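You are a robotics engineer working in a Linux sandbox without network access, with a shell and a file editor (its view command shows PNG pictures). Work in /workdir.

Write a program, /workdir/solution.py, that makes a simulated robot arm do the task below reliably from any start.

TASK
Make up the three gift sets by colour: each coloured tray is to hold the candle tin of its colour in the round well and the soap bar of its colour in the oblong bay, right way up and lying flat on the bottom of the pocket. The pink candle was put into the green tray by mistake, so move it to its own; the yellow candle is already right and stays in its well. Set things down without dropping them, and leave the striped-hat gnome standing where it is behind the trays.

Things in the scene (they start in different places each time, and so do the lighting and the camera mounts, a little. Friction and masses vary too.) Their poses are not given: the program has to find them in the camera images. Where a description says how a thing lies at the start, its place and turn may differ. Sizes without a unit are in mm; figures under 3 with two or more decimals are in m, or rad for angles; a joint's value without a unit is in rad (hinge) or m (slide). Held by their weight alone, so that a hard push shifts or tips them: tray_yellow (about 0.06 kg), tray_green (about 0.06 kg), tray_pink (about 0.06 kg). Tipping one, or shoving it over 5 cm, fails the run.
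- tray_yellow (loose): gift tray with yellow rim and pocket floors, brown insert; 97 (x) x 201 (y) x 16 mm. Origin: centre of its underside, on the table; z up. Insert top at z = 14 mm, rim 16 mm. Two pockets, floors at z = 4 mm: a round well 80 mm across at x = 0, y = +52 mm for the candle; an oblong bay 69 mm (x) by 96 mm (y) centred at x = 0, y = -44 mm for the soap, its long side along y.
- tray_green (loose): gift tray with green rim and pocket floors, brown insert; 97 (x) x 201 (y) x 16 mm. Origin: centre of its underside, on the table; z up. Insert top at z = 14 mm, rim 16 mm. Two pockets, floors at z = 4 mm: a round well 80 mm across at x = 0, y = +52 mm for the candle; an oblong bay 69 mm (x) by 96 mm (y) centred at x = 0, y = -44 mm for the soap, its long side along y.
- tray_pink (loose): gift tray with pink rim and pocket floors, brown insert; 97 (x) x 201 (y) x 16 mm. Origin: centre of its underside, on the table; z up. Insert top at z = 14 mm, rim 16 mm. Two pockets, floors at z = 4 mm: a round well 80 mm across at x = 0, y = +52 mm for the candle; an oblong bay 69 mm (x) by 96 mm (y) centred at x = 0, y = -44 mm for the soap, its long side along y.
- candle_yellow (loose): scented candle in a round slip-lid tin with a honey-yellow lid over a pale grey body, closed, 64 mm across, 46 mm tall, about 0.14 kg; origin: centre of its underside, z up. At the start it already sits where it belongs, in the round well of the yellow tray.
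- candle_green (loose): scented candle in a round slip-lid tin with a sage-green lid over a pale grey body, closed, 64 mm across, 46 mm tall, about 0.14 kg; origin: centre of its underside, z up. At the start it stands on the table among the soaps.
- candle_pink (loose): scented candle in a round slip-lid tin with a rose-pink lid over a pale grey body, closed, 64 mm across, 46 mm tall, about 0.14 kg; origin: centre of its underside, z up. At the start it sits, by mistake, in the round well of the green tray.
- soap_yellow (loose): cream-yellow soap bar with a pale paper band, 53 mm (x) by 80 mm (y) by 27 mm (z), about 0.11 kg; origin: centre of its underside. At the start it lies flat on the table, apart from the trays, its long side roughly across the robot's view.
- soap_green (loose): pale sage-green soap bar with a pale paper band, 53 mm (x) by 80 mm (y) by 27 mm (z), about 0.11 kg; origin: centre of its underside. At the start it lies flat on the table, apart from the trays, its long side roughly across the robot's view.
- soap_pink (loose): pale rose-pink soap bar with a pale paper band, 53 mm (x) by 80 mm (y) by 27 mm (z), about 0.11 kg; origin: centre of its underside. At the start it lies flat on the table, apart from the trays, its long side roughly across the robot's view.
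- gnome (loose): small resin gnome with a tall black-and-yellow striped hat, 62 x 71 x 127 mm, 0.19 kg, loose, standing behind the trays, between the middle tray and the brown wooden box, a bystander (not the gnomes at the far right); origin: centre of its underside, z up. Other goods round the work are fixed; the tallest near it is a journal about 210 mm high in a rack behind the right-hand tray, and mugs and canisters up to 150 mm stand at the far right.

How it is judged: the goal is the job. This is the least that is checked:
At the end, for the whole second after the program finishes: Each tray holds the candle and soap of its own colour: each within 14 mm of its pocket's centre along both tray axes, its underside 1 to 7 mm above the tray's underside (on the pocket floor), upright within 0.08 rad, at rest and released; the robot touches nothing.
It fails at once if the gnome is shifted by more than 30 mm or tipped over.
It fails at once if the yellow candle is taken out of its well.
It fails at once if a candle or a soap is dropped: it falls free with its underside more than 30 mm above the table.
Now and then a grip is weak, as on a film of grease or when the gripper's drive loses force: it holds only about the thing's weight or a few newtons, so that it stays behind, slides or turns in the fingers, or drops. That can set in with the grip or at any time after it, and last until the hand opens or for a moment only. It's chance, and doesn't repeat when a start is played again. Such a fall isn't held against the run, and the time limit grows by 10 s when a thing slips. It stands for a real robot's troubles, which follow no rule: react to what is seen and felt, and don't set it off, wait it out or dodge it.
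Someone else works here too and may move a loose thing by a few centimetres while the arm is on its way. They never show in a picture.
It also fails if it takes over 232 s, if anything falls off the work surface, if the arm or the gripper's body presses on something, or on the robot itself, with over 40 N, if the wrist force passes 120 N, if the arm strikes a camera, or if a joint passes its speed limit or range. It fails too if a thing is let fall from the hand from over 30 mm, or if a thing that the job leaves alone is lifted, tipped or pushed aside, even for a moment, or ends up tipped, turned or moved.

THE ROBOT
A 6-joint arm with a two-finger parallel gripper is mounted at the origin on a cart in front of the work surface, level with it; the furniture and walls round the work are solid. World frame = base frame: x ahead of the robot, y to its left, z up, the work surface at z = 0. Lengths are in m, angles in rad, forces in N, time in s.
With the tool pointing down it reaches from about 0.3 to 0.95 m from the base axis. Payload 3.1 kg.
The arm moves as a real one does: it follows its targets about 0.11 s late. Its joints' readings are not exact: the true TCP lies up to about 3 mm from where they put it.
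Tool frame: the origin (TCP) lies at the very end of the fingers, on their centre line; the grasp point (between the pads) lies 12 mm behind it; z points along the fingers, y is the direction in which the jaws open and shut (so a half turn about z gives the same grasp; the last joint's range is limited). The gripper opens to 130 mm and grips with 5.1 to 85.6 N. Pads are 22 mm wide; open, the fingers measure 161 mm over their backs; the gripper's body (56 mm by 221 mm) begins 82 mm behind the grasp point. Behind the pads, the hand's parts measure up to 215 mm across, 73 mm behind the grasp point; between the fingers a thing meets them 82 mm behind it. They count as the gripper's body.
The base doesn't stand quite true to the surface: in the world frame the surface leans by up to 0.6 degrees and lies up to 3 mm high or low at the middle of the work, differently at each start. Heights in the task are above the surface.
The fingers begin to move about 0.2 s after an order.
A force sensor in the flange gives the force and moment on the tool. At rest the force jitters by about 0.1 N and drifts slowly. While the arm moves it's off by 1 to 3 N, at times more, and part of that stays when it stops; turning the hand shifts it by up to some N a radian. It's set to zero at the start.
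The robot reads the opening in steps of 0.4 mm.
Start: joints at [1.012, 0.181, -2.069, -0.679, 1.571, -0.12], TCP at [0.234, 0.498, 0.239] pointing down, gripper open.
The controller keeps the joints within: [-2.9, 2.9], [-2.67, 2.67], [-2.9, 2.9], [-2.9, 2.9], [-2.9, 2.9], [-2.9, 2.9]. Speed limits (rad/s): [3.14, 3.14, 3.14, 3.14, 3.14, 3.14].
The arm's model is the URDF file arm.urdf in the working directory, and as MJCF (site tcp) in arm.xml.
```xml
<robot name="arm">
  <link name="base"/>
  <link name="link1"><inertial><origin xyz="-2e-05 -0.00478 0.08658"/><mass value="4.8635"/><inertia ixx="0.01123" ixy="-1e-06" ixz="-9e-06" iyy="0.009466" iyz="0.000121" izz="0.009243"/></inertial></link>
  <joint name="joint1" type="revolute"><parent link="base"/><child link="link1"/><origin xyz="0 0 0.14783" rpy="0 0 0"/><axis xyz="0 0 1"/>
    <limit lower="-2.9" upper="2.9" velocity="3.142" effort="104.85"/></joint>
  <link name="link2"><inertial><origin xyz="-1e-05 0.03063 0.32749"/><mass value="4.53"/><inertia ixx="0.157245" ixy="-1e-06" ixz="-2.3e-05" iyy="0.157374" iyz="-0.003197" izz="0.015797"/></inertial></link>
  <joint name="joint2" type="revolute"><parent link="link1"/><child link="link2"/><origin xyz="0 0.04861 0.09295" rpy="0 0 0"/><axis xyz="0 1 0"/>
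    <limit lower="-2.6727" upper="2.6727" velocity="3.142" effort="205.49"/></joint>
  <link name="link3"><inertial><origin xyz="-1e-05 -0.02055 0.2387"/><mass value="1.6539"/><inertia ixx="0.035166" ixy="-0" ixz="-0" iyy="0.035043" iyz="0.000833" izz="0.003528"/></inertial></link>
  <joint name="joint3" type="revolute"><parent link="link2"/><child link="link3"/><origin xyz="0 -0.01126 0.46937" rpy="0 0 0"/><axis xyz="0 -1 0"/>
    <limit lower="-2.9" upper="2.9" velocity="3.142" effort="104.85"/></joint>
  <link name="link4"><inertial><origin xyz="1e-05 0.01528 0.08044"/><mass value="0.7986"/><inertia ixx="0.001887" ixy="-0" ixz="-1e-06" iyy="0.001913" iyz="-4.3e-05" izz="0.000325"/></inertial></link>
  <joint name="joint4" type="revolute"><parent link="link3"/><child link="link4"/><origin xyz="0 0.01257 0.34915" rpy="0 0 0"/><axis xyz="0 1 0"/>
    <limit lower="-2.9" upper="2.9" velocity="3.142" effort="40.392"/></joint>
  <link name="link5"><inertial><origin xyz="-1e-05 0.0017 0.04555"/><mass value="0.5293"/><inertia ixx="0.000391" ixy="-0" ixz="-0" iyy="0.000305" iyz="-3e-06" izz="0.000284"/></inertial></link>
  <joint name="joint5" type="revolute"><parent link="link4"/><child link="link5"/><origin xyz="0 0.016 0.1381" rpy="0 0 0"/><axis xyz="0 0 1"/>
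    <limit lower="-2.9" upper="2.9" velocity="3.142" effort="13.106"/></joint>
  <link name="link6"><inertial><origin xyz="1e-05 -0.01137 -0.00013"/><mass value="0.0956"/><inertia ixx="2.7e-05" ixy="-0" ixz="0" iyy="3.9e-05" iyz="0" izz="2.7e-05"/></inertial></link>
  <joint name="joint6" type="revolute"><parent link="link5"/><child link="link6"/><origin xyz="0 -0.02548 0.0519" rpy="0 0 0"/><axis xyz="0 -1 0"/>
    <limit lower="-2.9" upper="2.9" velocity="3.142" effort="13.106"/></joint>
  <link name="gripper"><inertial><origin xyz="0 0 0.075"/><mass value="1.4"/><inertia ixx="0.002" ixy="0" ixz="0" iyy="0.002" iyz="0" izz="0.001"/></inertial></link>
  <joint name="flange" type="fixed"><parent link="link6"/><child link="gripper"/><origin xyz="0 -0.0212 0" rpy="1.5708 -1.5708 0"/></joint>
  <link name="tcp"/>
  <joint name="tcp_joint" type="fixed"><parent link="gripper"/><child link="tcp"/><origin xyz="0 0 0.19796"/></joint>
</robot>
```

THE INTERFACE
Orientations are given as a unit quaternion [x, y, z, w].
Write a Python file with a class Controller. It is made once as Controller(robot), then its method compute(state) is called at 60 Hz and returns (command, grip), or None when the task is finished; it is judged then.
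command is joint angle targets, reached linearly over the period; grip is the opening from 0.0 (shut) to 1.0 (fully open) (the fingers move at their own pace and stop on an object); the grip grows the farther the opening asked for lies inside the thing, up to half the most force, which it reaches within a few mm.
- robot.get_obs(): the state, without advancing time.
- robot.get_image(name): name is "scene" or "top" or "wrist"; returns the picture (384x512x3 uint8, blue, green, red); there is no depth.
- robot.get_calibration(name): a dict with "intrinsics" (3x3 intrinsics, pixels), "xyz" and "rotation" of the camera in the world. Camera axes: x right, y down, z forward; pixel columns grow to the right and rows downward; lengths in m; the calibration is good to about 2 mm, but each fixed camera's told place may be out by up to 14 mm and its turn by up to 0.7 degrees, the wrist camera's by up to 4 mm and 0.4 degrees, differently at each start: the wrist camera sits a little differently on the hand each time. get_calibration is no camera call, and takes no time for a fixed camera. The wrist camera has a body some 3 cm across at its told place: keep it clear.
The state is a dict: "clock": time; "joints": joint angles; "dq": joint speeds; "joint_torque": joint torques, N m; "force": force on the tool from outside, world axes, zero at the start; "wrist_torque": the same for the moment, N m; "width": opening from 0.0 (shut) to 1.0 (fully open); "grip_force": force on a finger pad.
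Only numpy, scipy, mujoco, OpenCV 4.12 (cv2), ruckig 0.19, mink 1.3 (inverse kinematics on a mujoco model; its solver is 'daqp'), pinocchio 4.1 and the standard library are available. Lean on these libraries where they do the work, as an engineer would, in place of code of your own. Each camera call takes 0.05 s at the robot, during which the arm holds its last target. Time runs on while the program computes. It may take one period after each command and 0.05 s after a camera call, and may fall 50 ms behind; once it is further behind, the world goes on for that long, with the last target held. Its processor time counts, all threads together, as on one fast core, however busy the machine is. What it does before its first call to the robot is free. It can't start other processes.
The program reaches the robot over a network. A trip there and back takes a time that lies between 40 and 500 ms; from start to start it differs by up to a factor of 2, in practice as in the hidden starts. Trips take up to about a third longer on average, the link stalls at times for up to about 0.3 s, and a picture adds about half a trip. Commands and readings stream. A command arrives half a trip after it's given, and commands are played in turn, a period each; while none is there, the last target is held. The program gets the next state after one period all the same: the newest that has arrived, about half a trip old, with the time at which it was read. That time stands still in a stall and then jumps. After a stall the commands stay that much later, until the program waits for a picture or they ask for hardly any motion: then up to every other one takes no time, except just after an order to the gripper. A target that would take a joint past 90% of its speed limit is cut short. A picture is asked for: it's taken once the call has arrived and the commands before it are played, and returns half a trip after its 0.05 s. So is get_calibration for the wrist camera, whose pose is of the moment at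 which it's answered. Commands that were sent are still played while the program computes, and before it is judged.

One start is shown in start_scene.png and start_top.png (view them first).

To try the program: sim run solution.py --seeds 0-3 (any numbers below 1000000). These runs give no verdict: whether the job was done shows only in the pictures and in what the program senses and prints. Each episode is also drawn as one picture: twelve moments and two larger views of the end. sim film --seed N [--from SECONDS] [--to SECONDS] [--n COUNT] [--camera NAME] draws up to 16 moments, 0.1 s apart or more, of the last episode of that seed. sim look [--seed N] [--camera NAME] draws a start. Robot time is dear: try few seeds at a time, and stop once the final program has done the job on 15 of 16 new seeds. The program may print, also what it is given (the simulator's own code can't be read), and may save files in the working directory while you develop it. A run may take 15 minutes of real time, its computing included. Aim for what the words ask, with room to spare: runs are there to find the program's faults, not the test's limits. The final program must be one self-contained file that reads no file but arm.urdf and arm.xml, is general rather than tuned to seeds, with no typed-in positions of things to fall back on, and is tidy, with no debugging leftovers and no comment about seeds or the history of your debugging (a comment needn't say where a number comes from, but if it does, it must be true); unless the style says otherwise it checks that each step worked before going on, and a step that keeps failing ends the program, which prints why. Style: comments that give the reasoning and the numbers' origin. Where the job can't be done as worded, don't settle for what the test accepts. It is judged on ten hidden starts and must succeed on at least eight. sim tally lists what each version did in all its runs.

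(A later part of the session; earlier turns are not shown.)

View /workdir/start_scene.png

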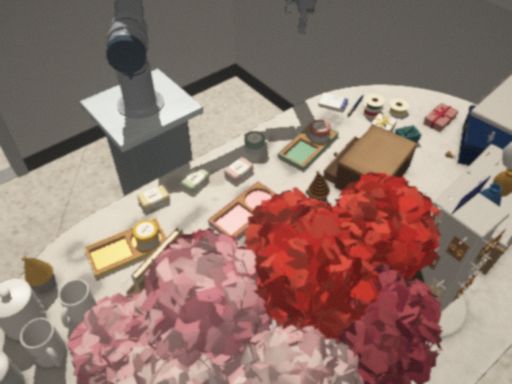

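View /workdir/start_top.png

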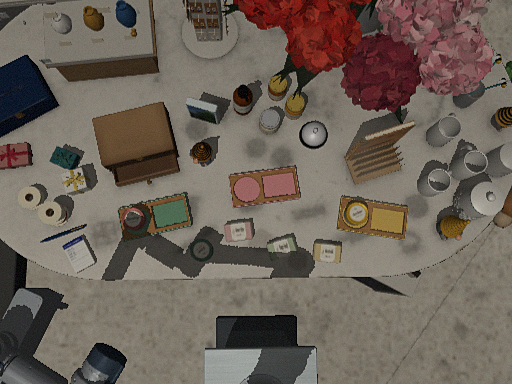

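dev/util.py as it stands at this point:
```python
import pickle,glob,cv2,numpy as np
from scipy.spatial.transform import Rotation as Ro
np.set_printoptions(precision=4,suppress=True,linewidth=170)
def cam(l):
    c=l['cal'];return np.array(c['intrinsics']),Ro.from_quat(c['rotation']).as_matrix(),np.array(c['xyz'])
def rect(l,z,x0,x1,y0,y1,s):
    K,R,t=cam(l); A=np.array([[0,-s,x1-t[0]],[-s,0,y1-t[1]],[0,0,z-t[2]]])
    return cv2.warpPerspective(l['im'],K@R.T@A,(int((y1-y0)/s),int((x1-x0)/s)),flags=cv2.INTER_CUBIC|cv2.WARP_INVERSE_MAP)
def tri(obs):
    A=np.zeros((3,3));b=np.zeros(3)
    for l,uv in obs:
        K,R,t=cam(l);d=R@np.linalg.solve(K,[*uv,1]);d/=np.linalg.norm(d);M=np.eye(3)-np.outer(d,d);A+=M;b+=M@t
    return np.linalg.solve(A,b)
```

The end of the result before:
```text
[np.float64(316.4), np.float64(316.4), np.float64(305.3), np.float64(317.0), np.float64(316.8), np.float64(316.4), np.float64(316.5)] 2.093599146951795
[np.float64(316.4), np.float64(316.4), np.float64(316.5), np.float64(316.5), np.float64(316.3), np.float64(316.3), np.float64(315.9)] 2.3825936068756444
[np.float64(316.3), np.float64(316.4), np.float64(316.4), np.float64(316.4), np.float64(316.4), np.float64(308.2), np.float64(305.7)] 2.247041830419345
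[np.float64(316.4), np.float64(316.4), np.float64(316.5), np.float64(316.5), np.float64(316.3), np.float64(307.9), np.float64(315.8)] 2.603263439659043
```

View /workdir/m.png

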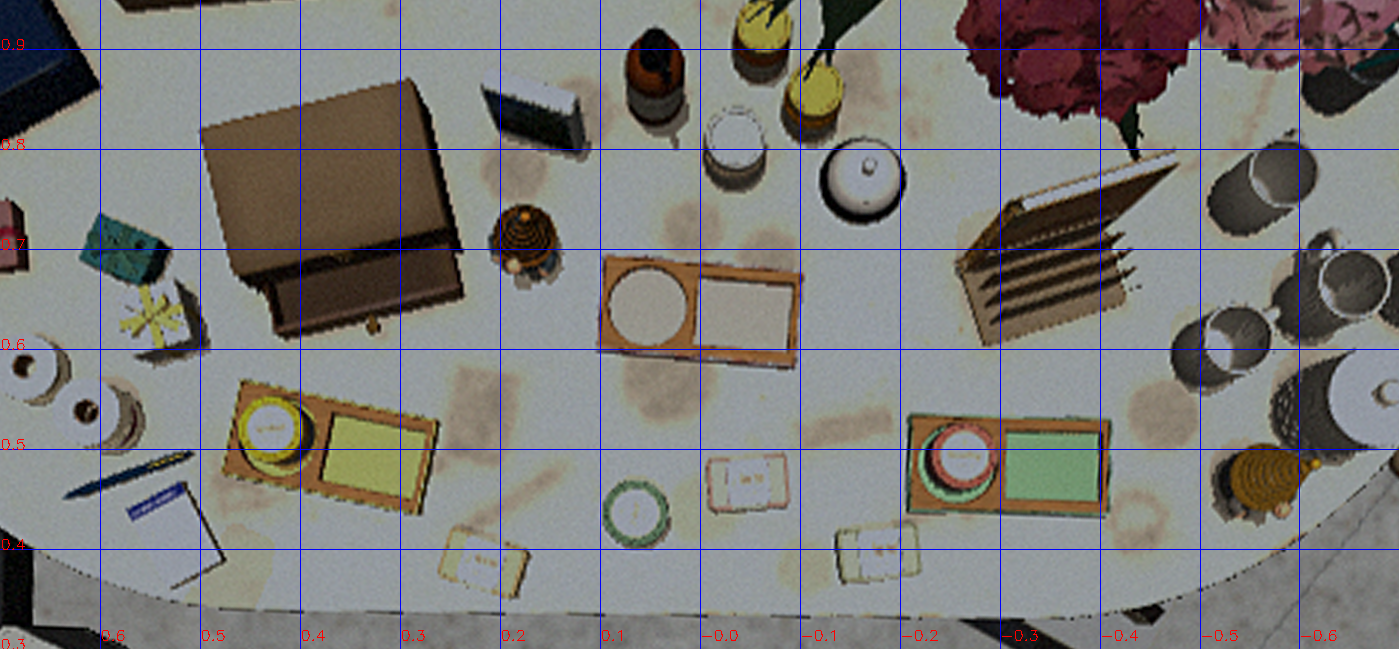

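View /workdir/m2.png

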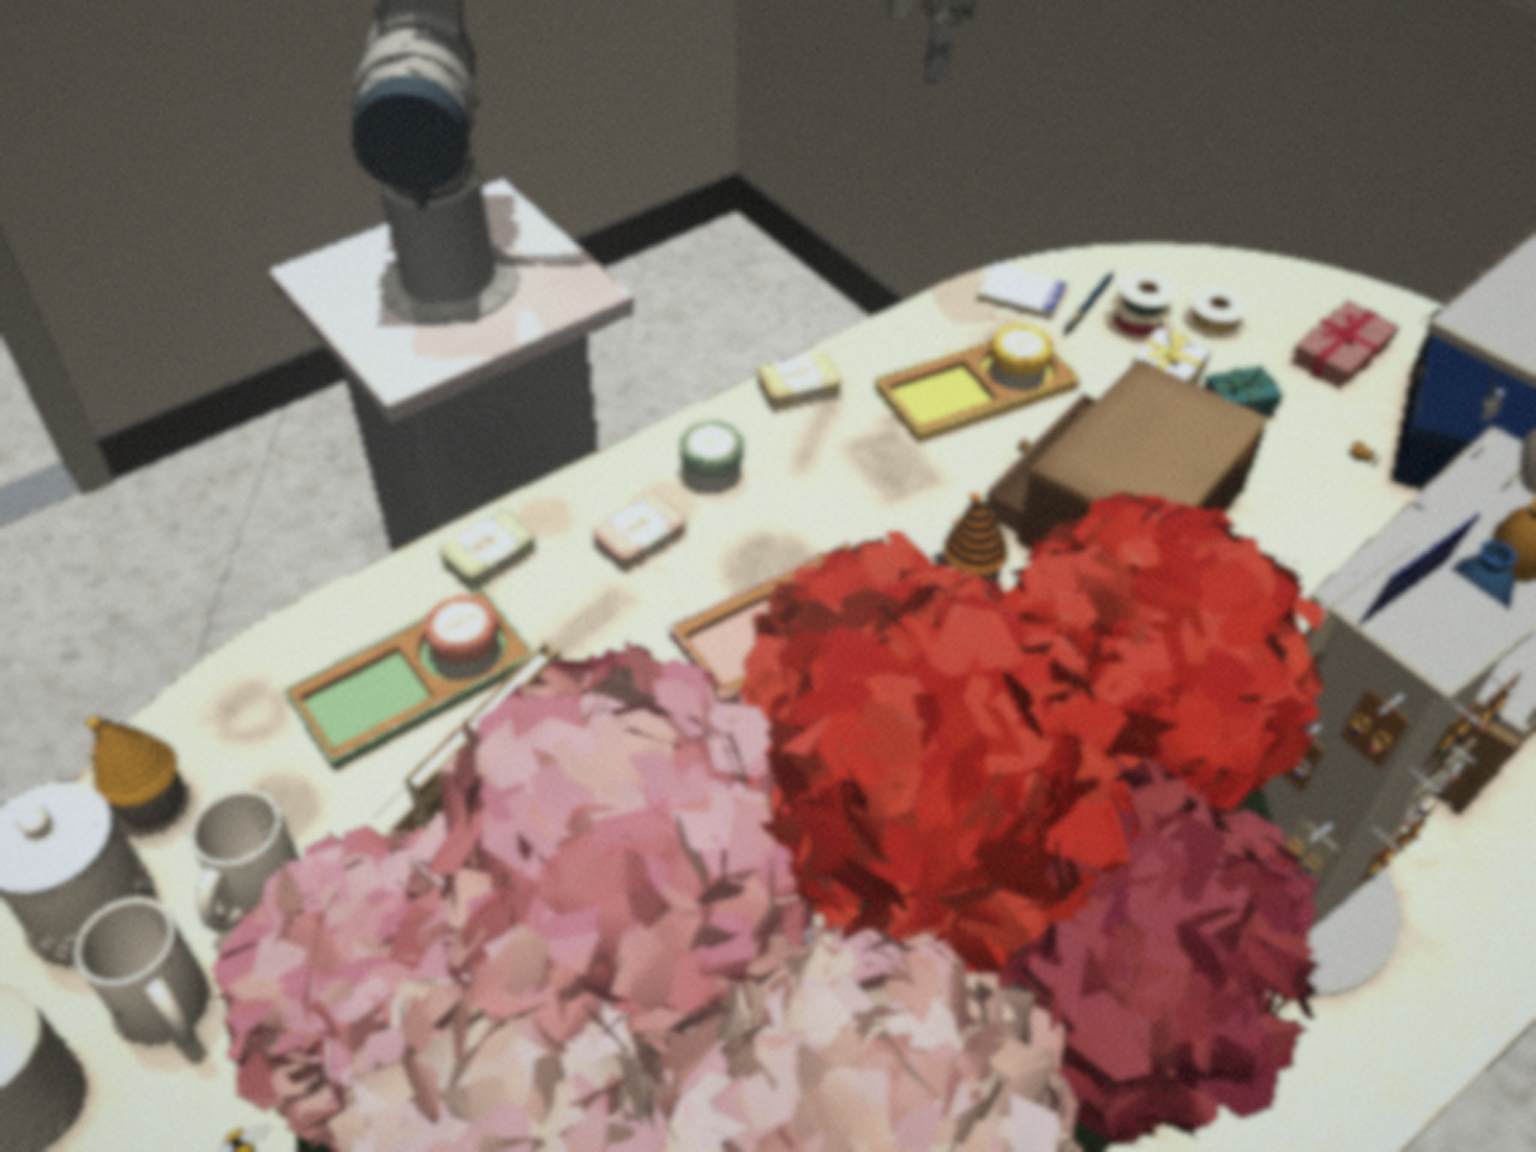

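```bash
cd /workdir; python - <<'E'
import sys; sys.path.insert(0,'dev')
from util import *
L=pickle.load(open(glob.glob('dev/data/probe*')[0],'rb'))
T=lambda u,v:(L[0],(70+u/4-.5,110+v/4-.5)); S=lambda u,v:(L[1],(u/3-.5,v/3-.5))
for n,a,b in [('box fr',T(425,190),S(1032,468)),('box fl',T(133,257),S(1140,365)),('drawer',T(190,335),S(1088,398)),('gnome',T(526,172),S(975,497)),('journal',T(1180,130),S(548,650)),('candle',T(687,565),S(712,441)),('candle p',T(1134,467),S(461,622)),('candle y',T(183,467),S(1022,343))]:
    print(n,tri([a,b]))
E
```

```text
box fr [0.6917 0.2326 0.1189]
box fl [0.65   0.4264 0.1181]
drawer [0.6084 0.4079 0.0547]
gnome [0.6966 0.1599 0.1297]
journal [ 0.6838 -0.2646  0.2137]
candle [0.4317 0.0596 0.058 ]
candle p [ 0.4878 -0.2562  0.0537]
candle y [0.5124 0.4062 0.0667]
```

```bash
cd /workdir; python - <<'E'
import sys; sys.path.insert(0,'dev')
from util import *
L=pickle.load(open(glob.glob('dev/data/probe*')[0],'rb'))
W=[l for l in L if l['name']=='wrist']
s=.00015
def g(l,z,x,y,h=.055):
    im=rect(l,z,x-h,x+h,y-h,y+h,s)
    for k in range(0,int(2*h*1000)+1,5):
        p=int(k*.001/s); cv2.line(im,(p,0),(p,20 if k%10==0 else 10),(0,0,255)); cv2.line(im,(0,p),(20 if k%10==0 else 10,p),(0,0,255))
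    return im
cv2.imwrite('m.png',np.vstack([np.hstack([g(W[6],.027,.462,-.04),g(W[7],.046,.43,.063)]),np.hstack([g(W[4],.014,.483,-.36),g(W[4],.014,.483,-.25)])]))
E
for s in $(seq 14 73); do sim look --seed $s --camera top >/dev/null; done; ls pics | wc -l
```

View /workdir/m.png

```text
75
```

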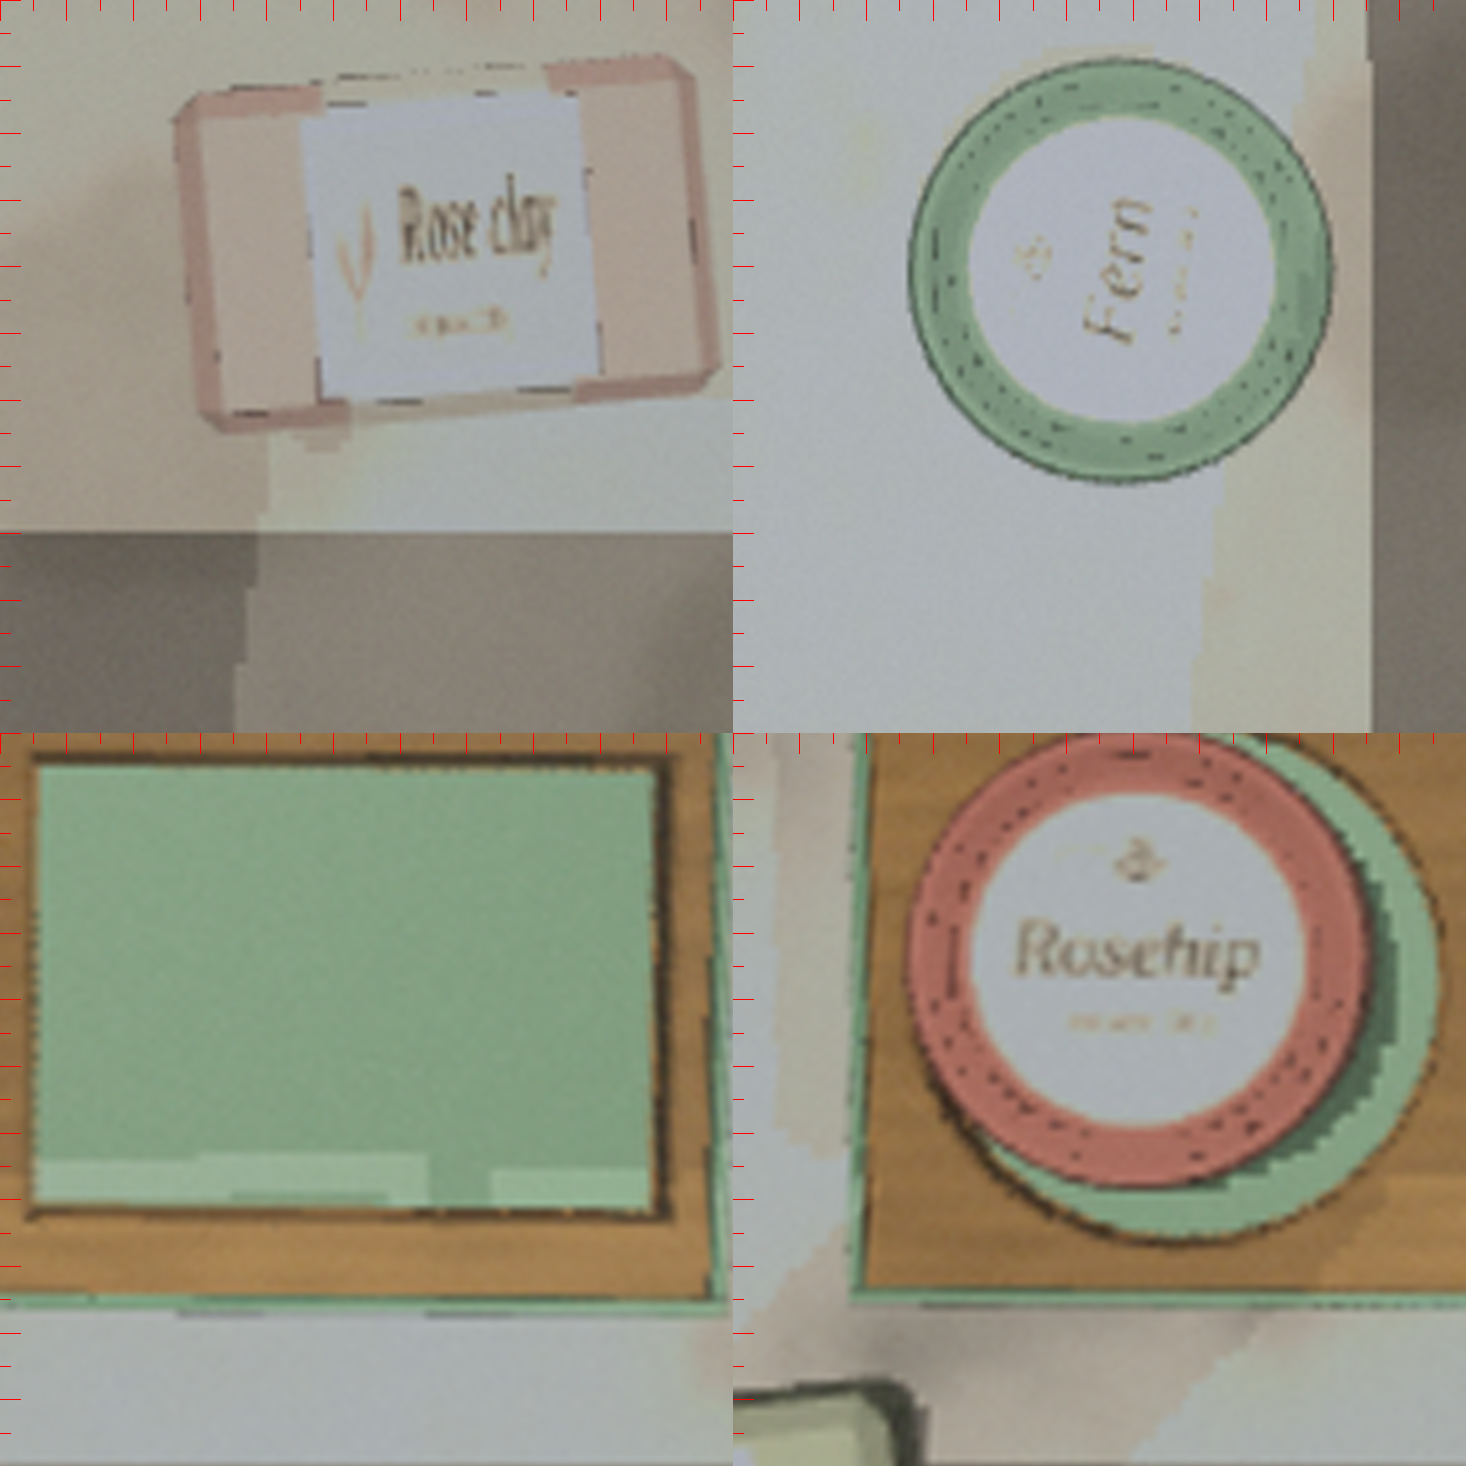

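```bash
cd /workdir; cat > dev/vis.py <<'E'
import cv2
import numpy as np
from scipy.spatial.transform import Rotation
cv2.setNumThreads(1)
MM=1e-3
def turn(yaw):
    c, s = np.cos(yaw), np.sin(yaw)
    return np.array([[c, -s, 0], [s, c, 0], [0, 0, 1]])

def line(a, b, step=2.5):
    a, b = np.array(a, float), np.array(b, float)
    length = np.linalg.norm(b - a)
    n = max(2, round(length / step))
    points = a + np.outer((np.arange(n) + 0.5) / n, b - a)
    return np.hstack([points * MM, np.tile((b - a) / length, (n, 1))])

def oblong(wide, long, z, y=0, corner=0):
    a, b = wide / 2, long / 2
    return np.vstack([line((a, y - b + corner, z), (a, y + b - corner, z)),
                      line((a - corner, y + b, z), (-a + corner, y + b, z)),
                      line((-a, y + b - corner, z), (-a, y - b + corner, z)),
                      line((-a + corner, y - b, z), (a - corner, y - b, z))])

def circle(across, z, y=0):
    a = np.linspace(0, 2 * np.pi, round(np.pi * across / 2.5), endpoint=False)
    c, s, o = np.cos(a), np.sin(a), np.zeros_like(a)
    return np.c_[across / 2 * c * MM, (y + across / 2 * s) * MM, o + z * MM, -s, c, o]

class Shape:
    def __init__(self, top, period, outline, detail=(), pocket_floors=()):
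        self.top, self.period = top, period
        self.outline = np.vstack(outline)
        self.edges = np.vstack([*outline, *detail])
        self.floors = np.vstack(pocket_floors) if pocket_floors else np.empty((0, 6))
    def visible_edges(self, eye):
        inward = np.cross([0, 0, 1], self.floors[:, 3:])
        facing = np.sum(inward * (eye - self.floors[:, :3]), axis=1) > 0
        return np.vstack([self.edges, self.floors[facing]])

TRAY = Shape(0.014, 2*np.pi, [oblong(92, 196, 16), oblong(69, 96, 14, -44), circle(80, 14, 52)], [oblong(97, 201, 16)],
             [oblong(69, 96, 4, -44), circle(80, 4, 52)])
SOAP = Shape(0.027, np.pi, [oblong(53, 80, 23.5, corner=4), oblong(45.5, 42, 27)], [line((-22,36.5,27),(22,36.5,27)),line((-22,-36.5,27),(22,-36.5,27))])
CANDLE = Shape(0.046, 0, [circle(64, 44.5), circle(46, 46)])

def sample(image, uv):
    uv = np.asarray(uv, np.float32)
    flat = uv.reshape(-1, uv.shape[-2], 2)
    out = cv2.remap(image, flat, None, cv2.INTER_LINEAR, borderMode=cv2.BORDER_REPLICATE)
    return out.reshape(uv.shape[:-1] + image.shape[2:])

class View:
    def __init__(self, image, K, R, eye):
        self.image, self.K, self.R, self.eye = image, K, R, eye
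        self.log = np.log(cv2.GaussianBlur(image.astype(np.float32), (0, 0), 0.6) + 20)
        self.clear = np.zeros(image.shape[:2], np.float32)
        self.clear[3:-3, 3:-3] = 1
    def project(self, points):
        h = (points - self.eye) @ self.R @ self.K.T
        return h[..., :2] / h[..., 2:]
    def hide(self, corners):
        cv2.fillConvexPoly(self.clear, cv2.convexHull(self.project(corners).astype(np.int32)), 0)
    def plan(self, image, z, low, high, pitch):
        size = np.ceil((np.array(high) - low) / pitch).astype(int)
        to_ray = np.array([[pitch, 0, low[0] - self.eye[0]], [0, pitch, low[1] - self.eye[1]], [0, 0, z - self.eye[2]]])
        return cv2.warpPerspective(image, self.K @ self.R.T @ to_ray, tuple(size), flags=cv2.INTER_LINEAR | cv2.WARP_INVERSE_MAP, borderMode=cv2.BORDER_REPLICATE)

    def search(self, shape, z, low, high, pitch, yaws, count):
        reach = np.linalg.norm(shape.outline[:, :2], axis=1).max() + 2 * pitch
        half = int(reach / pitch) + 1
        low, high = np.array(low) - half * pitch, np.array(high) + half * pitch
        plan = self.plan(self.log, z + shape.top, low, high, pitch)
        gx, gy = (cv2.Sobel(plan, cv2.CV_32F, *d, scale=1 / 8) for d in ((1, 0), (0, 1)))
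        weight = self.plan(self.clear, z + shape.top, low, high, pitch) / ((gx * gx + gy * gy).sum(2) + 0.03 ** 2)
        field = [cv2.GaussianBlur(f.sum(2) * weight, (0, 0), 0.6) for f in (gx * gx - gy * gy, 2 * gx * gy)]
        scores = []
        for yaw in yaws:
            points, tangents = shape.outline[:, :3] @ turn(yaw).T, shape.outline[:, 3:] @ turn(yaw).T
            cell = np.round(points[:, :2] / pitch).astype(int) + half
            angle = 2 * np.arctan2(tangents[:, 0], -tangents[:, 1])
            score = 0
            for f, wave in zip(field, (np.cos(angle), np.sin(angle))):
                kernel = np.zeros((2 * half + 1,) * 2, np.float32)
                np.add.at(kernel, (cell[:, 1], cell[:, 0]), wave / len(wave))
                score = score + cv2.matchTemplate(f, kernel, cv2.TM_CCORR)
            scores.append(score)
        best, which = np.max(scores, axis=0), np.argmax(scores, axis=0)
        found = []
        for _ in range(count):
            _, score, _, (u, v) = cv2.minMaxLoc(best)
            found.append((np.r_[low + (np.array([u, v]) + half) * pitch, z, yaws[which[v, u]]], score))
            cv2.circle(best, (u, v), int(0.6 * reach / pitch), -1, -1)
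        return found

    def fit(self, edges, pose, z_doubt):
        pose = np.array(pose, float); start = pose.copy()
        steps = np.arange(-7, 7.1, 0.5)
        stiffness = np.diag(1 / np.array([0.05, 0.05, z_doubt, 0.3]) ** 2)
        for widths in ((2.5, 2, 1.5, 1.5), (1.2, 1, 0.8, 0.8, 0.8)):
            def pixels(p, along=0.0):
                return self.project((edges[:, :3] + along * edges[:, 3:]) @ turn(p[3]).T + p[:3])
            uv = pixels(pose)
            normal = (pixels(pose, MM) - uv) @ [[0, 1], [-1, 0]]
            normal /= np.linalg.norm(normal, axis=1, keepdims=True)
            J = np.array([np.sum((pixels(pose + 1e-5 * d) - uv) * normal, axis=1) / 1e-5 for d in np.eye(4)]).T
            seen = sample(self.clear, uv) > 0.99
            profile = sample(self.log, uv[:, None] + steps[:, None] * normal[:, None])
            slope = np.linalg.norm(profile[:, 2:] - profile[:, :-2], axis=2)
            a, b, c = slope[:, :-2], slope[:, 1:-1], slope[:, 2:]
            place = steps[2:-2] + 0.25 * np.clip((a - c) / np.minimum(a - 2 * b + c, -1e-6), -2, 2)
            strength = ((b >= a) & (b > c)) * seen[:, None] * b ** 4 / (b ** 4 + 0.04 ** 4)
            shift = np.zeros(4)
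            for width in widths:
                w = strength * np.exp(-0.5 * ((place - (J @ shift)[:, None]) / width) ** 2)
                w /= w.sum(1, keepdims=True) + 0.2
                shift = np.linalg.solve(J.T * w.sum(1) @ J + stiffness, J.T @ (w * place).sum(1) + stiffness @ (start - pose))
            pose += shift
        near = (strength * (np.abs(place - (J @ shift)[:, None]) < 1.0)).max(1)
        return pose, near.sum() / max(seen.sum(), len(seen) / 2)
    def refine(self, shape, pose, z_doubt):
        return self.fit(shape.visible_edges((self.eye - pose[:3]) @ turn(pose[3])), pose, z_doubt)
def draw(im,v,shape,pose,k=1,col=(255,0,0)):
    e=shape.visible_edges((v.eye - pose[:3]) @ turn(pose[3]))
    for u in v.project(e[:,:3]@turn(pose[3]).T+pose[:3]): cv2.circle(im,tuple(np.round((u+.5)*k-.5).astype(int)),0 if k<3 else 1,col,-1)
E
cat > dev/t_top.py <<'E'
import sys,time; sys.path.insert(0,'dev')
from util import *
from vis import *
L=pickle.load(open(glob.glob('dev/data/probe*')[0],'rb'))
K,R,t=cam(L[0]); ref=L[0]['im']
sift=cv2.SIFT_create(); 
def ft(im): return sift.detectAndCompute(cv2.equalizeHist(cv2.cvtColor(im,cv2.COLOR_BGR2GRAY)),None)
k0,d0=ft(ref); out=[];res=[]
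for i in [1]+list(range(3,75)):
    im=cv2.imread(f'pics/look_{i}.png'); k,d=ft(im)
    m=[a for a,b in cv2.BFMatcher().knnMatch(d0,d,2) if a.distance<.75*b.distance]
    A,inl=cv2.estimateAffinePartial2D(np.float32([k0[a.queryIdx].pt for a in m]),np.float32([k[a.trainIdx].pt for a in m]),ransacReprojThreshold=1.5)
    v=View(im,np.vstack([A,[0,0,1]])@K,R,t); t0=time.process_time()
    lo,hi=(.33,-.55),(.75,.55)
    tr=v.search(TRAY,0,lo,hi,.004,np.radians(np.arange(0,360,4)),4)
    ca=v.search(CANDLE,0,lo,hi,.002,[0],5)
    so=v.search(SOAP,0,lo,hi,.0025,np.radians(np.arange(0,180,7.5)),8)
    f=lambda S,c:[(*v.refine(S,p,.001),s) for p,s in c]
    tr,ca,so=f(TRAY,tr),f(CANDLE,ca),f(SOAP,so)
    so=[s for s in so if all(np.any(np.abs((s[0][:3]-q[0][:3])@turn(q[0][3]))[:2]>[.06,.11]) for q in tr[:3]) and all(np.linalg.norm(s[0][:2]-c[0][:2])>.04 for c in ca[:3])][:4]
    print(i,f'{time.process_time()-t0:.2f}',*[' '.join(f'{b:.2f}/{a:.2f}' for _,a,b in x)+' |' for x in (tr,ca,so)])
    res.append((v.K,im,tr,ca,so))
    o=im.copy()
    for S,x in((TRAY,tr),(CANDLE,ca),(SOAP,so)):
        for p,_,_ in x[:3]: draw(o,v,S,p)
    out.append(o[130:290,60:450])
pickle.dump(res,open('dev/data/tops.pkl','wb'))
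cv2.imwrite('m.png',np.vstack([np.hstack(out[i:i+5]) for i in range(0,50,5)]))
E
python dev/t_top.py
```

```text
1 0.35 0.84/0.99 0.82/0.95 0.78/0.92 0.52/0.58 | 0.90/1.00 0.89/0.99 0.85/0.99 0.65/0.66 0.59/0.82 | 0.66/0.96 0.64/0.94 0.60/0.95 0.49/0.77 |
3 0.41 0.79/0.88 0.79/0.94 0.75/0.85 0.56/0.65 | 0.90/0.99 0.90/1.00 0.89/0.98 0.80/0.51 0.57/0.88 | 0.65/0.93 0.64/0.95 0.63/0.88 0.50/0.63 |
4 0.38 0.81/0.92 0.80/0.93 0.75/0.91 0.51/0.56 | 0.88/0.99 0.86/0.99 0.82/0.59 0.77/0.96 0.53/0.54 | 0.67/0.93 0.64/0.96 0.63/0.94 0.50/0.75 |
5 0.36 0.83/0.96 0.81/0.94 0.79/0.93 0.48/0.54 | 0.89/0.94 0.88/1.00 0.84/0.96 0.57/0.53 0.55/0.86 | 0.57/0.91 0.57/0.96 0.53/0.74 0.51/0.92 |
6 0.34 0.81/0.94 0.77/0.89 0.73/0.94 0.49/0.55 | 0.87/0.96 0.86/1.00 0.79/0.99 0.57/0.81 0.53/0.81 | 0.66/0.97 0.61/0.99 0.58/0.92 0.50/0.75 |
7 0.37 0.80/0.94 0.76/0.91 0.76/0.94 0.47/0.52 | 0.86/0.99 0.86/0.98 0.81/0.98 0.56/0.89 0.55/0.48 | 0.61/0.88 0.54/0.91 0.50/0.69 0.48/0.68 |
8 0.43 0.86/0.94 0.83/0.96 0.75/0.93 0.52/0.63 | 0.88/0.93 0.87/0.98 0.86/0.99 0.73/0.46 0.51/0.86 | 0.62/0.98 0.60/0.93 0.53/0.80 0.52/0.93 |
9 0.33 0.85/0.96 0.82/0.90 0.80/0.95 0.50/0.57 | 0.87/1.00 0.86/0.99 0.81/0.98 0.74/0.37 0.64/0.90 | 0.63/0.98 0.61/0.96 0.61/0.93 0.50/0.75 |
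10 0.33 0.81/0.88 0.76/0.95 0.73/0.91 0.51/0.49 | 0.85/0.99 0.80/0.98 0.79/0.95 0.58/0.86 0.52/0.84 | 0.64/0.86 0.61/0.87 0.58/0.93 0.51/0.72 |
11 0.33 0.82/0.95 0.81/0.95 0.79/0.93 0.52/0.46 | 0.92/0.99 0.88/0.99 0.86/0.97 0.60/0.82 0.50/0.53 | 0.65/0.97 0.65/0.99 0.61/0.89 0.49/0.69 |
12 0.33 0.82/0.89 0.75/0.88 0.68/0.93 0.52/0.56 | 0.91/1.00 0.90/0.98 0.82/0.98 0.63/0.63 0.55/0.85 | 0.67/0.89 0.65/0.84 0.63/0.84 0.49/0.73 |
13 0.33 0.83/0.93 0.83/0.89 0.80/0.94 0.53/0.67 | 0.91/1.00 0.88/1.00 0.83/0.95 0.80/0.41 0.54/0.84 | 0.61/0.95 0.59/0.92 0.54/0.94 0.51/0.66 |
14 0.33 0.83/0.96 0.78/0.91 0.75/0.92 0.51/0.44 | 0.89/0.98 0.86/0.99 0.80/0.95 0.61/0.60 0.54/0.87 | 0.68/0.95 0.67/0.92 0.62/0.95 0.49/0.58 |
15 0.33 0.82/0.89 0.81/0.94 0.66/0.87 0.52/0.55 | 0.91/0.98 0.89/1.00 0.86/1.00 0.49/0.72 0.48/0.72 | 0.68/0.94 0.68/0.92 0.62/0.96 0.50/0.78 |
16 0.32 0.82/0.97 0.78/0.92 0.75/0.93 0.52/0.62 | 0.89/1.00 0.87/0.99 0.80/0.98 0.59/0.85 0.53/0.83 | 0.55/0.95 0.52/0.93 0.48/0.84 0.48/0.67 |
17 0.40 0.83/0.93 0.78/0.94 0.75/0.93 0.50/0.52 | 0.90/0.96 0.88/1.00 0.82/0.99 0.61/0.88 0.53/0.54 | 0.63/0.98 0.58/0.95 0.56/0.91 0.52/0.73 |
18 0.36 0.81/0.99 0.80/0.95 0.74/0.89 0.52/0.58 | 0.88/1.00 0.87/0.99 0.79/1.00 0.50/0.92 0.49/0.78 | 0.68/0.88 0.68/0.94 0.64/0.96 0.51/0.75 |
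19 0.36 0.80/0.85 0.76/0.95 0.73/0.88 0.51/0.53 | 0.91/1.00 0.87/1.00 0.81/0.93 0.61/0.61 0.60/0.85 | 0.68/0.98 0.63/0.98 0.60/0.96 0.50/0.71 |
20 0.37 0.83/0.92 0.83/0.96 0.78/0.84 0.52/0.48 | 0.91/0.99 0.85/1.00 0.84/0.99 0.70/0.61 0.50/0.78 | 0.74/0.99 0.66/0.96 0.58/0.98 0.50/0.69 |
21 0.34 0.73/0.91 0.72/0.91 0.69/0.92 0.45/0.53 | 0.93/0.99 0.89/0.98 0.81/0.96 0.59/0.69 0.45/0.85 | 0.64/0.89 0.62/0.93 0.59/0.86 0.44/0.72 |
22 0.40 0.78/0.92 0.77/0.93 0.73/0.96 0.54/0.68 | 0.91/1.00 0.89/1.00 0.81/0.95 0.64/0.87 0.58/0.61 | 0.63/0.95 0.63/0.92 0.59/0.95 0.51/0.68 |
23 0.37 0.84/0.94 0.76/0.95 0.73/0.90 0.52/0.69 | 0.90/1.00 0.89/0.94 0.80/0.99 0.80/0.60 0.59/0.87 | 0.61/0.98 0.61/0.92 0.56/0.93 0.49/0.76 |
24 0.41 0.74/0.92 0.72/0.89 0.68/0.83 0.53/0.52 | 0.91/0.96 0.86/0.96 0.86/1.00 0.53/0.71 0.52/0.85 | 0.72/0.87 0.66/0.88 0.66/0.92 0.50/0.78 |
25 0.33 0.82/0.91 0.81/0.98 0.77/0.90 0.49/0.58 | 0.87/1.00 0.86/0.99 0.81/0.99 0.68/0.35 0.63/0.89 | 0.51/0.75 0.50/0.86 0.49/0.82 |
26 0.35 0.82/0.96 0.71/0.88 0.61/0.89 0.53/0.62 | 0.88/1.00 0.88/0.99 0.87/0.99 0.61/0.79 0.52/0.51 | 0.69/0.93 0.69/0.89 0.67/0.79 0.53/0.69 |
27 0.32 0.80/0.92 0.79/0.83 0.78/0.90 0.51/0.50 | 0.92/1.00 0.90/0.97 0.83/0.96 0.74/0.55 0.53/0.79 | 0.72/0.98 0.68/0.98 0.66/0.93 0.54/0.62 |
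28 0.34 0.79/0.94 0.79/0.90 0.76/0.90 0.52/0.54 | 0.89/0.99 0.87/0.99 0.81/0.94 0.59/0.74 0.57/0.64 | 0.73/0.93 0.65/0.90 0.63/0.93 0.50/0.73 |
29 0.35 0.82/0.98 0.77/0.89 0.76/0.94 0.53/0.59 | 0.89/1.00 0.86/1.00 0.85/0.99 0.61/0.80 0.57/0.88 | 0.64/0.94 0.60/0.92 0.60/0.83 0.48/0.65 |
30 0.35 0.82/0.88 0.82/0.95 0.78/0.94 0.50/0.57 | 0.93/1.00 0.89/1.00 0.84/0.99 0.82/0.54 0.52/0.85 | 0.67/0.96 0.63/0.99 0.51/0.92 0.51/0.70 |
31 0.27 0.77/0.92 0.77/0.90 0.72/0.90 0.52/0.54 | 0.89/0.99 0.88/0.99 0.88/0.96 0.71/0.62 0.58/0.79 | 0.69/0.91 0.65/0.80 0.61/0.87 0.47/0.68 |
32 0.25 0.81/0.98 0.80/0.94 0.75/0.96 0.53/0.60 | 0.89/1.00 0.87/1.00 0.82/0.97 0.63/0.82 0.51/0.88 | 0.69/0.95 0.61/0.94 0.60/0.83 0.51/0.70 |
33 0.25 0.83/0.97 0.82/0.96 0.75/0.93 0.49/0.58 | 0.91/1.00 0.86/0.99 0.83/0.96 0.67/0.35 0.51/0.74 | 0.54/0.92 0.50/0.78 0.49/0.71 0.48/0.92 |
34 0.22 0.80/0.88 0.76/0.92 0.74/0.90 0.48/0.57 | 0.88/1.00 0.87/0.97 0.85/0.97 0.73/0.50 0.56/0.75 | 0.60/0.93 0.57/0.88 0.52/0.75 0.48/0.76 |
35 0.24 0.84/0.97 0.77/0.94 0.76/0.94 0.50/0.48 | 0.88/0.99 0.87/0.94 0.83/1.00 0.77/0.30 0.53/0.81 | 0.62/0.98 0.61/0.92 0.60/0.89 0.51/0.67 |
36 0.23 0.82/0.93 0.80/0.96 0.75/0.91 0.50/0.49 | 0.91/1.00 0.87/0.97 0.85/1.00 0.83/0.46 0.62/0.87 | 0.66/0.90 0.65/0.96 0.63/0.92 0.50/0.67 |
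37 0.25 0.82/0.86 0.82/0.88 0.77/0.93 0.58/0.63 | 0.87/0.99 0.86/1.00 0.80/1.00 0.69/0.45 0.54/0.82 | 0.69/0.96 0.61/0.96 0.61/0.95 0.49/0.73 |
38 0.24 0.81/0.96 0.79/0.87 0.77/0.96 0.48/0.57 | 0.90/0.99 0.89/0.99 0.80/0.97 0.64/0.70 0.62/0.59 | 0.62/0.97 0.61/0.96 0.60/0.94 0.50/0.70 |
39 0.27 0.88/0.91 0.82/0.93 0.82/0.95 0.57/0.67 | 0.88/0.96 0.85/0.96 0.85/1.00 0.61/0.81 0.59/0.54 | 0.66/0.97 0.61/0.91 0.58/0.93 0.52/0.72 |
40 0.28 0.85/0.87 0.78/0.93 0.75/0.84 0.49/0.48 | 0.87/0.97 0.86/0.99 0.85/0.99 0.74/0.52 0.60/0.78 | 0.70/0.98 0.61/0.98 0.60/0.95 0.52/0.70 |
41 0.39 0.80/0.92 0.79/0.94 0.77/0.86 0.53/0.45 | 0.89/1.00 0.87/0.97 0.79/0.98 0.57/0.79 0.51/0.84 | 0.70/0.92 0.67/0.93 0.67/0.91 0.50/0.61 |
42 0.38 0.79/0.88 0.75/0.93 0.74/0.92 0.51/0.51 | 0.88/0.99 0.85/0.99 0.79/0.97 0.51/0.81 0.48/0.54 | 0.69/0.96 0.67/0.99 0.64/0.92 0.49/0.72 |
43 0.35 0.77/0.93 0.74/0.90 0.72/0.89 0.52/0.54 | 0.87/0.99 0.86/0.99 0.80/0.97 0.54/0.86 0.51/0.84 | 0.68/0.83 0.63/0.87 0.61/0.78 0.49/0.71 |
44 0.32 0.80/0.94 0.80/0.97 0.78/0.95 0.49/0.56 | 0.87/0.98 0.87/0.97 0.85/0.98 0.70/0.52 0.57/0.83 | 0.65/0.95 0.63/0.98 0.62/0.94 0.49/0.66 |
45 0.39 0.82/0.91 0.80/0.95 0.71/0.94 0.50/0.50 | 0.89/0.97 0.89/1.00 0.86/0.96 0.76/0.67 0.50/0.81 | 0.69/0.84 0.66/0.77 0.62/0.85 0.48/0.76 |
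46 0.39 0.80/0.92 0.75/0.92 0.73/0.92 0.52/0.59 | 0.91/1.00 0.87/0.99 0.86/0.98 0.52/0.75 0.49/0.62 | 0.67/0.83 0.61/0.86 0.60/0.77 0.52/0.72 |
47 0.39 0.85/0.93 0.74/0.95 0.70/0.91 0.51/0.53 | 0.88/1.00 0.87/0.97 0.86/0.98 0.51/0.85 0.49/0.66 | 0.74/0.98 0.70/0.94 0.62/0.93 0.48/0.71 |
48 0.36 0.85/0.94 0.79/0.96 0.76/0.92 0.51/0.48 | 0.92/1.00 0.84/0.99 0.82/0.99 0.56/0.90 0.54/0.73 | 0.65/0.95 0.64/0.97 0.56/0.99 0.51/0.77 |
49 0.39 0.81/0.96 0.80/0.92 0.80/0.95 0.52/0.56 | 0.87/0.98 0.86/0.99 0.80/0.99 0.70/0.50 0.58/0.76 | 0.68/0.87 0.65/0.84 0.60/0.82 0.51/0.69 |
50 0.39 0.82/0.89 0.79/0.92 0.76/0.82 0.53/0.61 | 0.88/0.97 0.87/0.99 0.86/1.00 0.75/0.64 0.52/0.86 | 0.71/0.97 0.67/0.92 0.65/0.95 0.49/0.66 |
51 0.37 0.78/0.96 0.77/0.89 0.75/0.94 0.51/0.49 | 0.91/0.98 0.88/0.99 0.86/0.96 0.63/0.85 0.60/0.60 | 0.66/0.91 0.65/0.96 0.61/0.97 0.54/0.67 |
52 0.37 0.80/0.97 0.71/0.88 0.70/0.91 0.50/0.57 | 0.89/1.00 0.89/0.97 0.88/0.99 0.58/0.82 0.56/0.67 | 0.72/0.92 0.71/0.95 0.62/0.90 0.51/0.75 |
53 0.35 0.81/0.93 0.79/0.84 0.73/0.90 0.49/0.55 | 0.90/0.97 0.90/0.97 0.89/0.99 0.57/0.64 0.57/0.52 | 0.67/0.86 0.62/0.93 0.60/0.95 0.51/0.73 |
54 0.37 0.79/0.91 0.76/0.94 0.72/0.88 0.52/0.54 | 0.87/0.99 0.86/1.00 0.85/0.98 0.77/0.43 0.53/0.84 | 0.65/0.99 0.65/0.96 0.64/0.94 0.50/0.71 |
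55 0.38 0.85/0.89 0.78/0.92 0.77/0.96 0.52/0.62 | 0.87/0.95 0.85/1.00 0.79/0.54 0.78/0.98 0.54/0.88 | 0.64/0.97 0.58/0.95 0.53/0.94 0.49/0.66 |
56 0.30 0.80/0.98 0.79/0.91 0.76/0.91 0.53/0.53 | 0.90/0.99 0.86/0.99 0.82/0.98 0.60/0.85 0.52/0.76 | 0.69/0.98 0.63/0.96 0.62/0.93 0.50/0.85 |
57 0.23 0.82/0.94 0.76/0.87 0.76/0.92 0.51/0.61 | 0.90/0.99 0.85/0.99 0.83/0.97 0.55/0.85 0.53/0.58 | 0.71/0.85 0.66/0.82 0.63/0.76 0.51/0.76 |
58 0.23 0.85/0.85 0.81/0.96 0.74/0.89 0.51/0.60 | 0.92/0.98 0.85/0.93 0.85/0.99 0.63/0.87 0.56/0.64 | 0.73/0.99 0.64/0.97 0.64/0.92 0.47/0.69 |
59 0.24 0.81/0.95 0.79/0.92 0.73/0.85 0.53/0.62 | 0.89/0.99 0.89/1.00 0.86/1.00 0.79/0.50 0.60/0.76 | 0.66/0.86 0.65/0.85 0.60/0.92 0.47/0.78 |
60 0.28 0.81/0.96 0.77/0.94 0.71/0.93 0.50/0.65 | 0.88/1.00 0.86/0.99 0.80/0.97 0.67/0.59 0.62/0.80 | 0.60/0.99 0.59/0.95 0.58/0.97 0.49/0.71 |
61 0.37 0.80/0.91 0.76/0.83 0.68/0.87 0.51/0.59 | 0.90/0.99 0.89/0.98 0.88/1.00 0.57/0.86 0.52/0.89 | 0.62/0.78 0.60/0.76 0.59/0.89 0.59/0.92 |
62 0.39 0.87/0.98 0.79/0.92 0.79/0.92 0.52/0.54 | 0.89/1.00 0.86/0.99 0.82/0.93 0.69/0.44 0.57/0.82 | 0.64/0.98 0.63/0.93 0.58/0.95 0.51/0.72 |
63 0.40 0.85/0.89 0.83/0.95 0.76/0.89 0.49/0.57 | 0.87/0.99 0.85/1.00 0.84/0.99 0.65/0.55 0.59/0.81 | 0.66/0.97 0.59/0.90 0.51/0.79 0.50/0.93 |
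64 0.38 0.83/0.92 0.79/0.97 0.77/0.91 0.50/0.53 | 0.90/1.00 0.87/0.99 0.84/0.96 0.68/0.63 0.57/0.75 | 0.64/0.94 0.62/0.94 0.61/0.94 0.50/0.65 |
65 0.25 0.85/0.94 0.84/0.89 0.81/0.91 0.54/0.62 | 0.88/0.99 0.87/0.99 0.80/0.99 0.56/0.71 0.53/0.85 | 0.60/0.98 0.54/0.95 0.53/0.73 0.48/0.73 |
66 0.27 0.79/0.94 0.76/0.90 0.71/0.91 0.50/0.55 | 0.91/0.99 0.88/1.00 0.87/0.97 0.75/0.66 0.61/0.76 | 0.69/0.96 0.65/0.94 0.62/0.93 0.50/0.74 |
67 0.39 0.83/0.95 0.82/0.93 0.80/0.94 0.50/0.55 | 0.91/0.99 0.87/0.96 0.84/0.98 0.60/0.84 0.57/0.57 | 0.71/0.97 0.67/0.92 0.61/0.95 0.50/0.72 |
68 0.34 0.81/0.96 0.76/0.90 0.72/0.88 0.50/0.45 | 0.90/0.99 0.90/1.00 0.85/0.99 0.80/0.58 0.49/0.88 | 0.71/0.82 0.66/0.87 0.62/0.88 0.50/0.77 |
69 0.36 0.78/0.94 0.77/0.89 0.75/0.93 0.51/0.44 | 0.89/0.97 0.88/1.00 0.86/0.99 0.68/0.69 0.59/0.78 | 0.68/0.84 0.66/0.78 0.66/0.88 0.53/0.66 |
70 0.40 0.81/0.93 0.76/0.91 0.75/0.90 0.50/0.54 | 0.87/0.99 0.87/1.00 0.82/0.47 0.81/0.97 0.52/0.90 | 0.71/0.98 0.67/0.97 0.66/0.99 0.49/0.74 |
71 0.40 0.77/0.90 0.74/0.89 0.73/0.88 0.51/0.54 | 0.90/0.98 0.89/0.99 0.83/0.98 0.63/0.60 0.52/0.88 | 0.69/0.91 0.60/0.91 0.48/0.75 0.46/0.94 |
72 0.23 0.81/0.90 0.79/0.96 0.73/0.81 0.51/0.52 | 0.90/0.96 0.83/0.98 0.83/0.99 0.70/0.53 0.56/0.81 | 0.68/0.95 0.62/0.88 0.60/0.93 0.48/0.72 |
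73 0.24 0.82/0.93 0.82/0.92 0.79/0.91 0.49/0.53 | 0.89/1.00 0.88/0.95 0.86/0.99 0.65/0.60 0.56/0.83 | 0.70/0.92 0.70/0.90 0.61/0.89 0.48/0.71 |
74 0.24 0.81/0.96 0.80/0.98 0.75/0.93 0.54/0.60 | 0.89/0.97 0.89/1.00 0.89/1.00 0.52/0.82 0.50/0.81 | 0.67/0.90 0.65/0.82 0.63/0.92 0.52/0.74 |
```

```bash
cd /workdir; python - <<'E'
import sys; sys.path.insert(0,'dev')
from util import *
from vis import *
L=pickle.load(open(glob.glob('dev/data/probe*')[0],'rb'))
K,R,t=cam(L[0])
im=rect(L[0],0,.3,.95,-.7,.7,.001)
P=lambda p:(int((.7-p[1])*1000),int((.95-p[0])*1000))
res=pickle.load(open('dev/data/tops.pkl','rb'))
T=[];gaps=[]
def box(p,a,b): return np.array([[a,b,0],[a,-b,0],[-a,-b,0],[-a,b,0]])@turn(p[3]).T+p[:3]
for Kk,img,tr,ca,so in res:
    tr=sorted([q[0] for q in tr[:3]],key=lambda p:p[1]); T.append(tr)
    for p in tr:
        cv2.circle(im,P(p[:3]+turn(p[3])@[0,.052,0]),2,(255,0,0),-1)
        cv2.circle(im,P(p[:3]+turn(p[3])@[0,-.044,0]),2,(0,0,255),-1)
        cv2.line(im,P(p[:3]+turn(p[3])@[.11,-.072,0]),P(p[:3]+turn(p[3])@[.11,-.016,0]),(0,255,255))
    ss=[s[0] for s in sorted(so,key=lambda s:-s[1]*s[2])[:3]]
    for s in ss: cv2.circle(im,P(s),2,(0,160,0),-1)
    v=View(img,Kk,R,t); 
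    pl=v.plan(img,.07,(.6,.1),(.8,.24),.002).astype(float); d=cv2.GaussianBlur(pl[...,0].astype(np.float32),(0,0),6)[8:-8,10:-10]; u=cv2.minMaxLoc(d)[2]
    cv2.circle(im,P((.62+u[0]*.002,.116+u[1]*.002)),2,(255,0,255),-1)
    for s in ss:
        o=[box(p,.0485,.1005) for p in tr]+[box(q,.0265,.04) for q in ss if q is not s]
        def clr(pts): return min(-cv2.pointPolygonTest((b[:,:2]*1000).astype(np.float32),tuple(x[:2]*1000),True) for b in o for x in pts)
        f=lambda a,b:np.array([[i*a[0]+k*b[0],i*a[1]+k*b[1],0] for i in(-1,1) for k in(-1,0,1)])@turn(s[3]).T+s[:3]
        gaps.append((clr(f((.0265,0),(0,.011))),clr(f((0,.04),(.011,0)))))
T=np.array(T); T[...,3]=np.degrees((T[...,3]+np.pi)%(2*np.pi)-np.pi); print(T.min(0),T.max(0),sep='\n')
g=np.array(gaps); print(np.sort(g[:,0])[:30].round(),np.sort(g[:,1])[:30].round())
cv2.imwrite('m.png',im)
E
```

View /workdir/m.png

```text
[[  0.4405  -0.3799  -0.0018 -17.9621]
 [  0.5519  -0.0888  -0.0029 -16.5449]
 [  0.4863   0.2086  -0.002  -17.9249]]
[[ 0.5378 -0.2188  0.0009 16.5463]
 [ 0.6872  0.0783  0.0006 16.4345]
 [ 0.5546  0.3726  0.0007 16.4546]]
[17. 17. 18. 18. 21. 23. 24. 25. 26. 26. 26. 26. 27. 27. 28. 28. 28. 28. 29. 29. 30. 31. 31. 31. 31. 32. 32. 34. 34. 35.] [ 6. 11. 12. 13. 15. 15. 15. 16. 16. 18. 19. 21. 21. 22. 24. 24. 25. 25. 25. 27. 27. 27. 28. 28. 29. 29. 29. 30. 30. 31.]
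```

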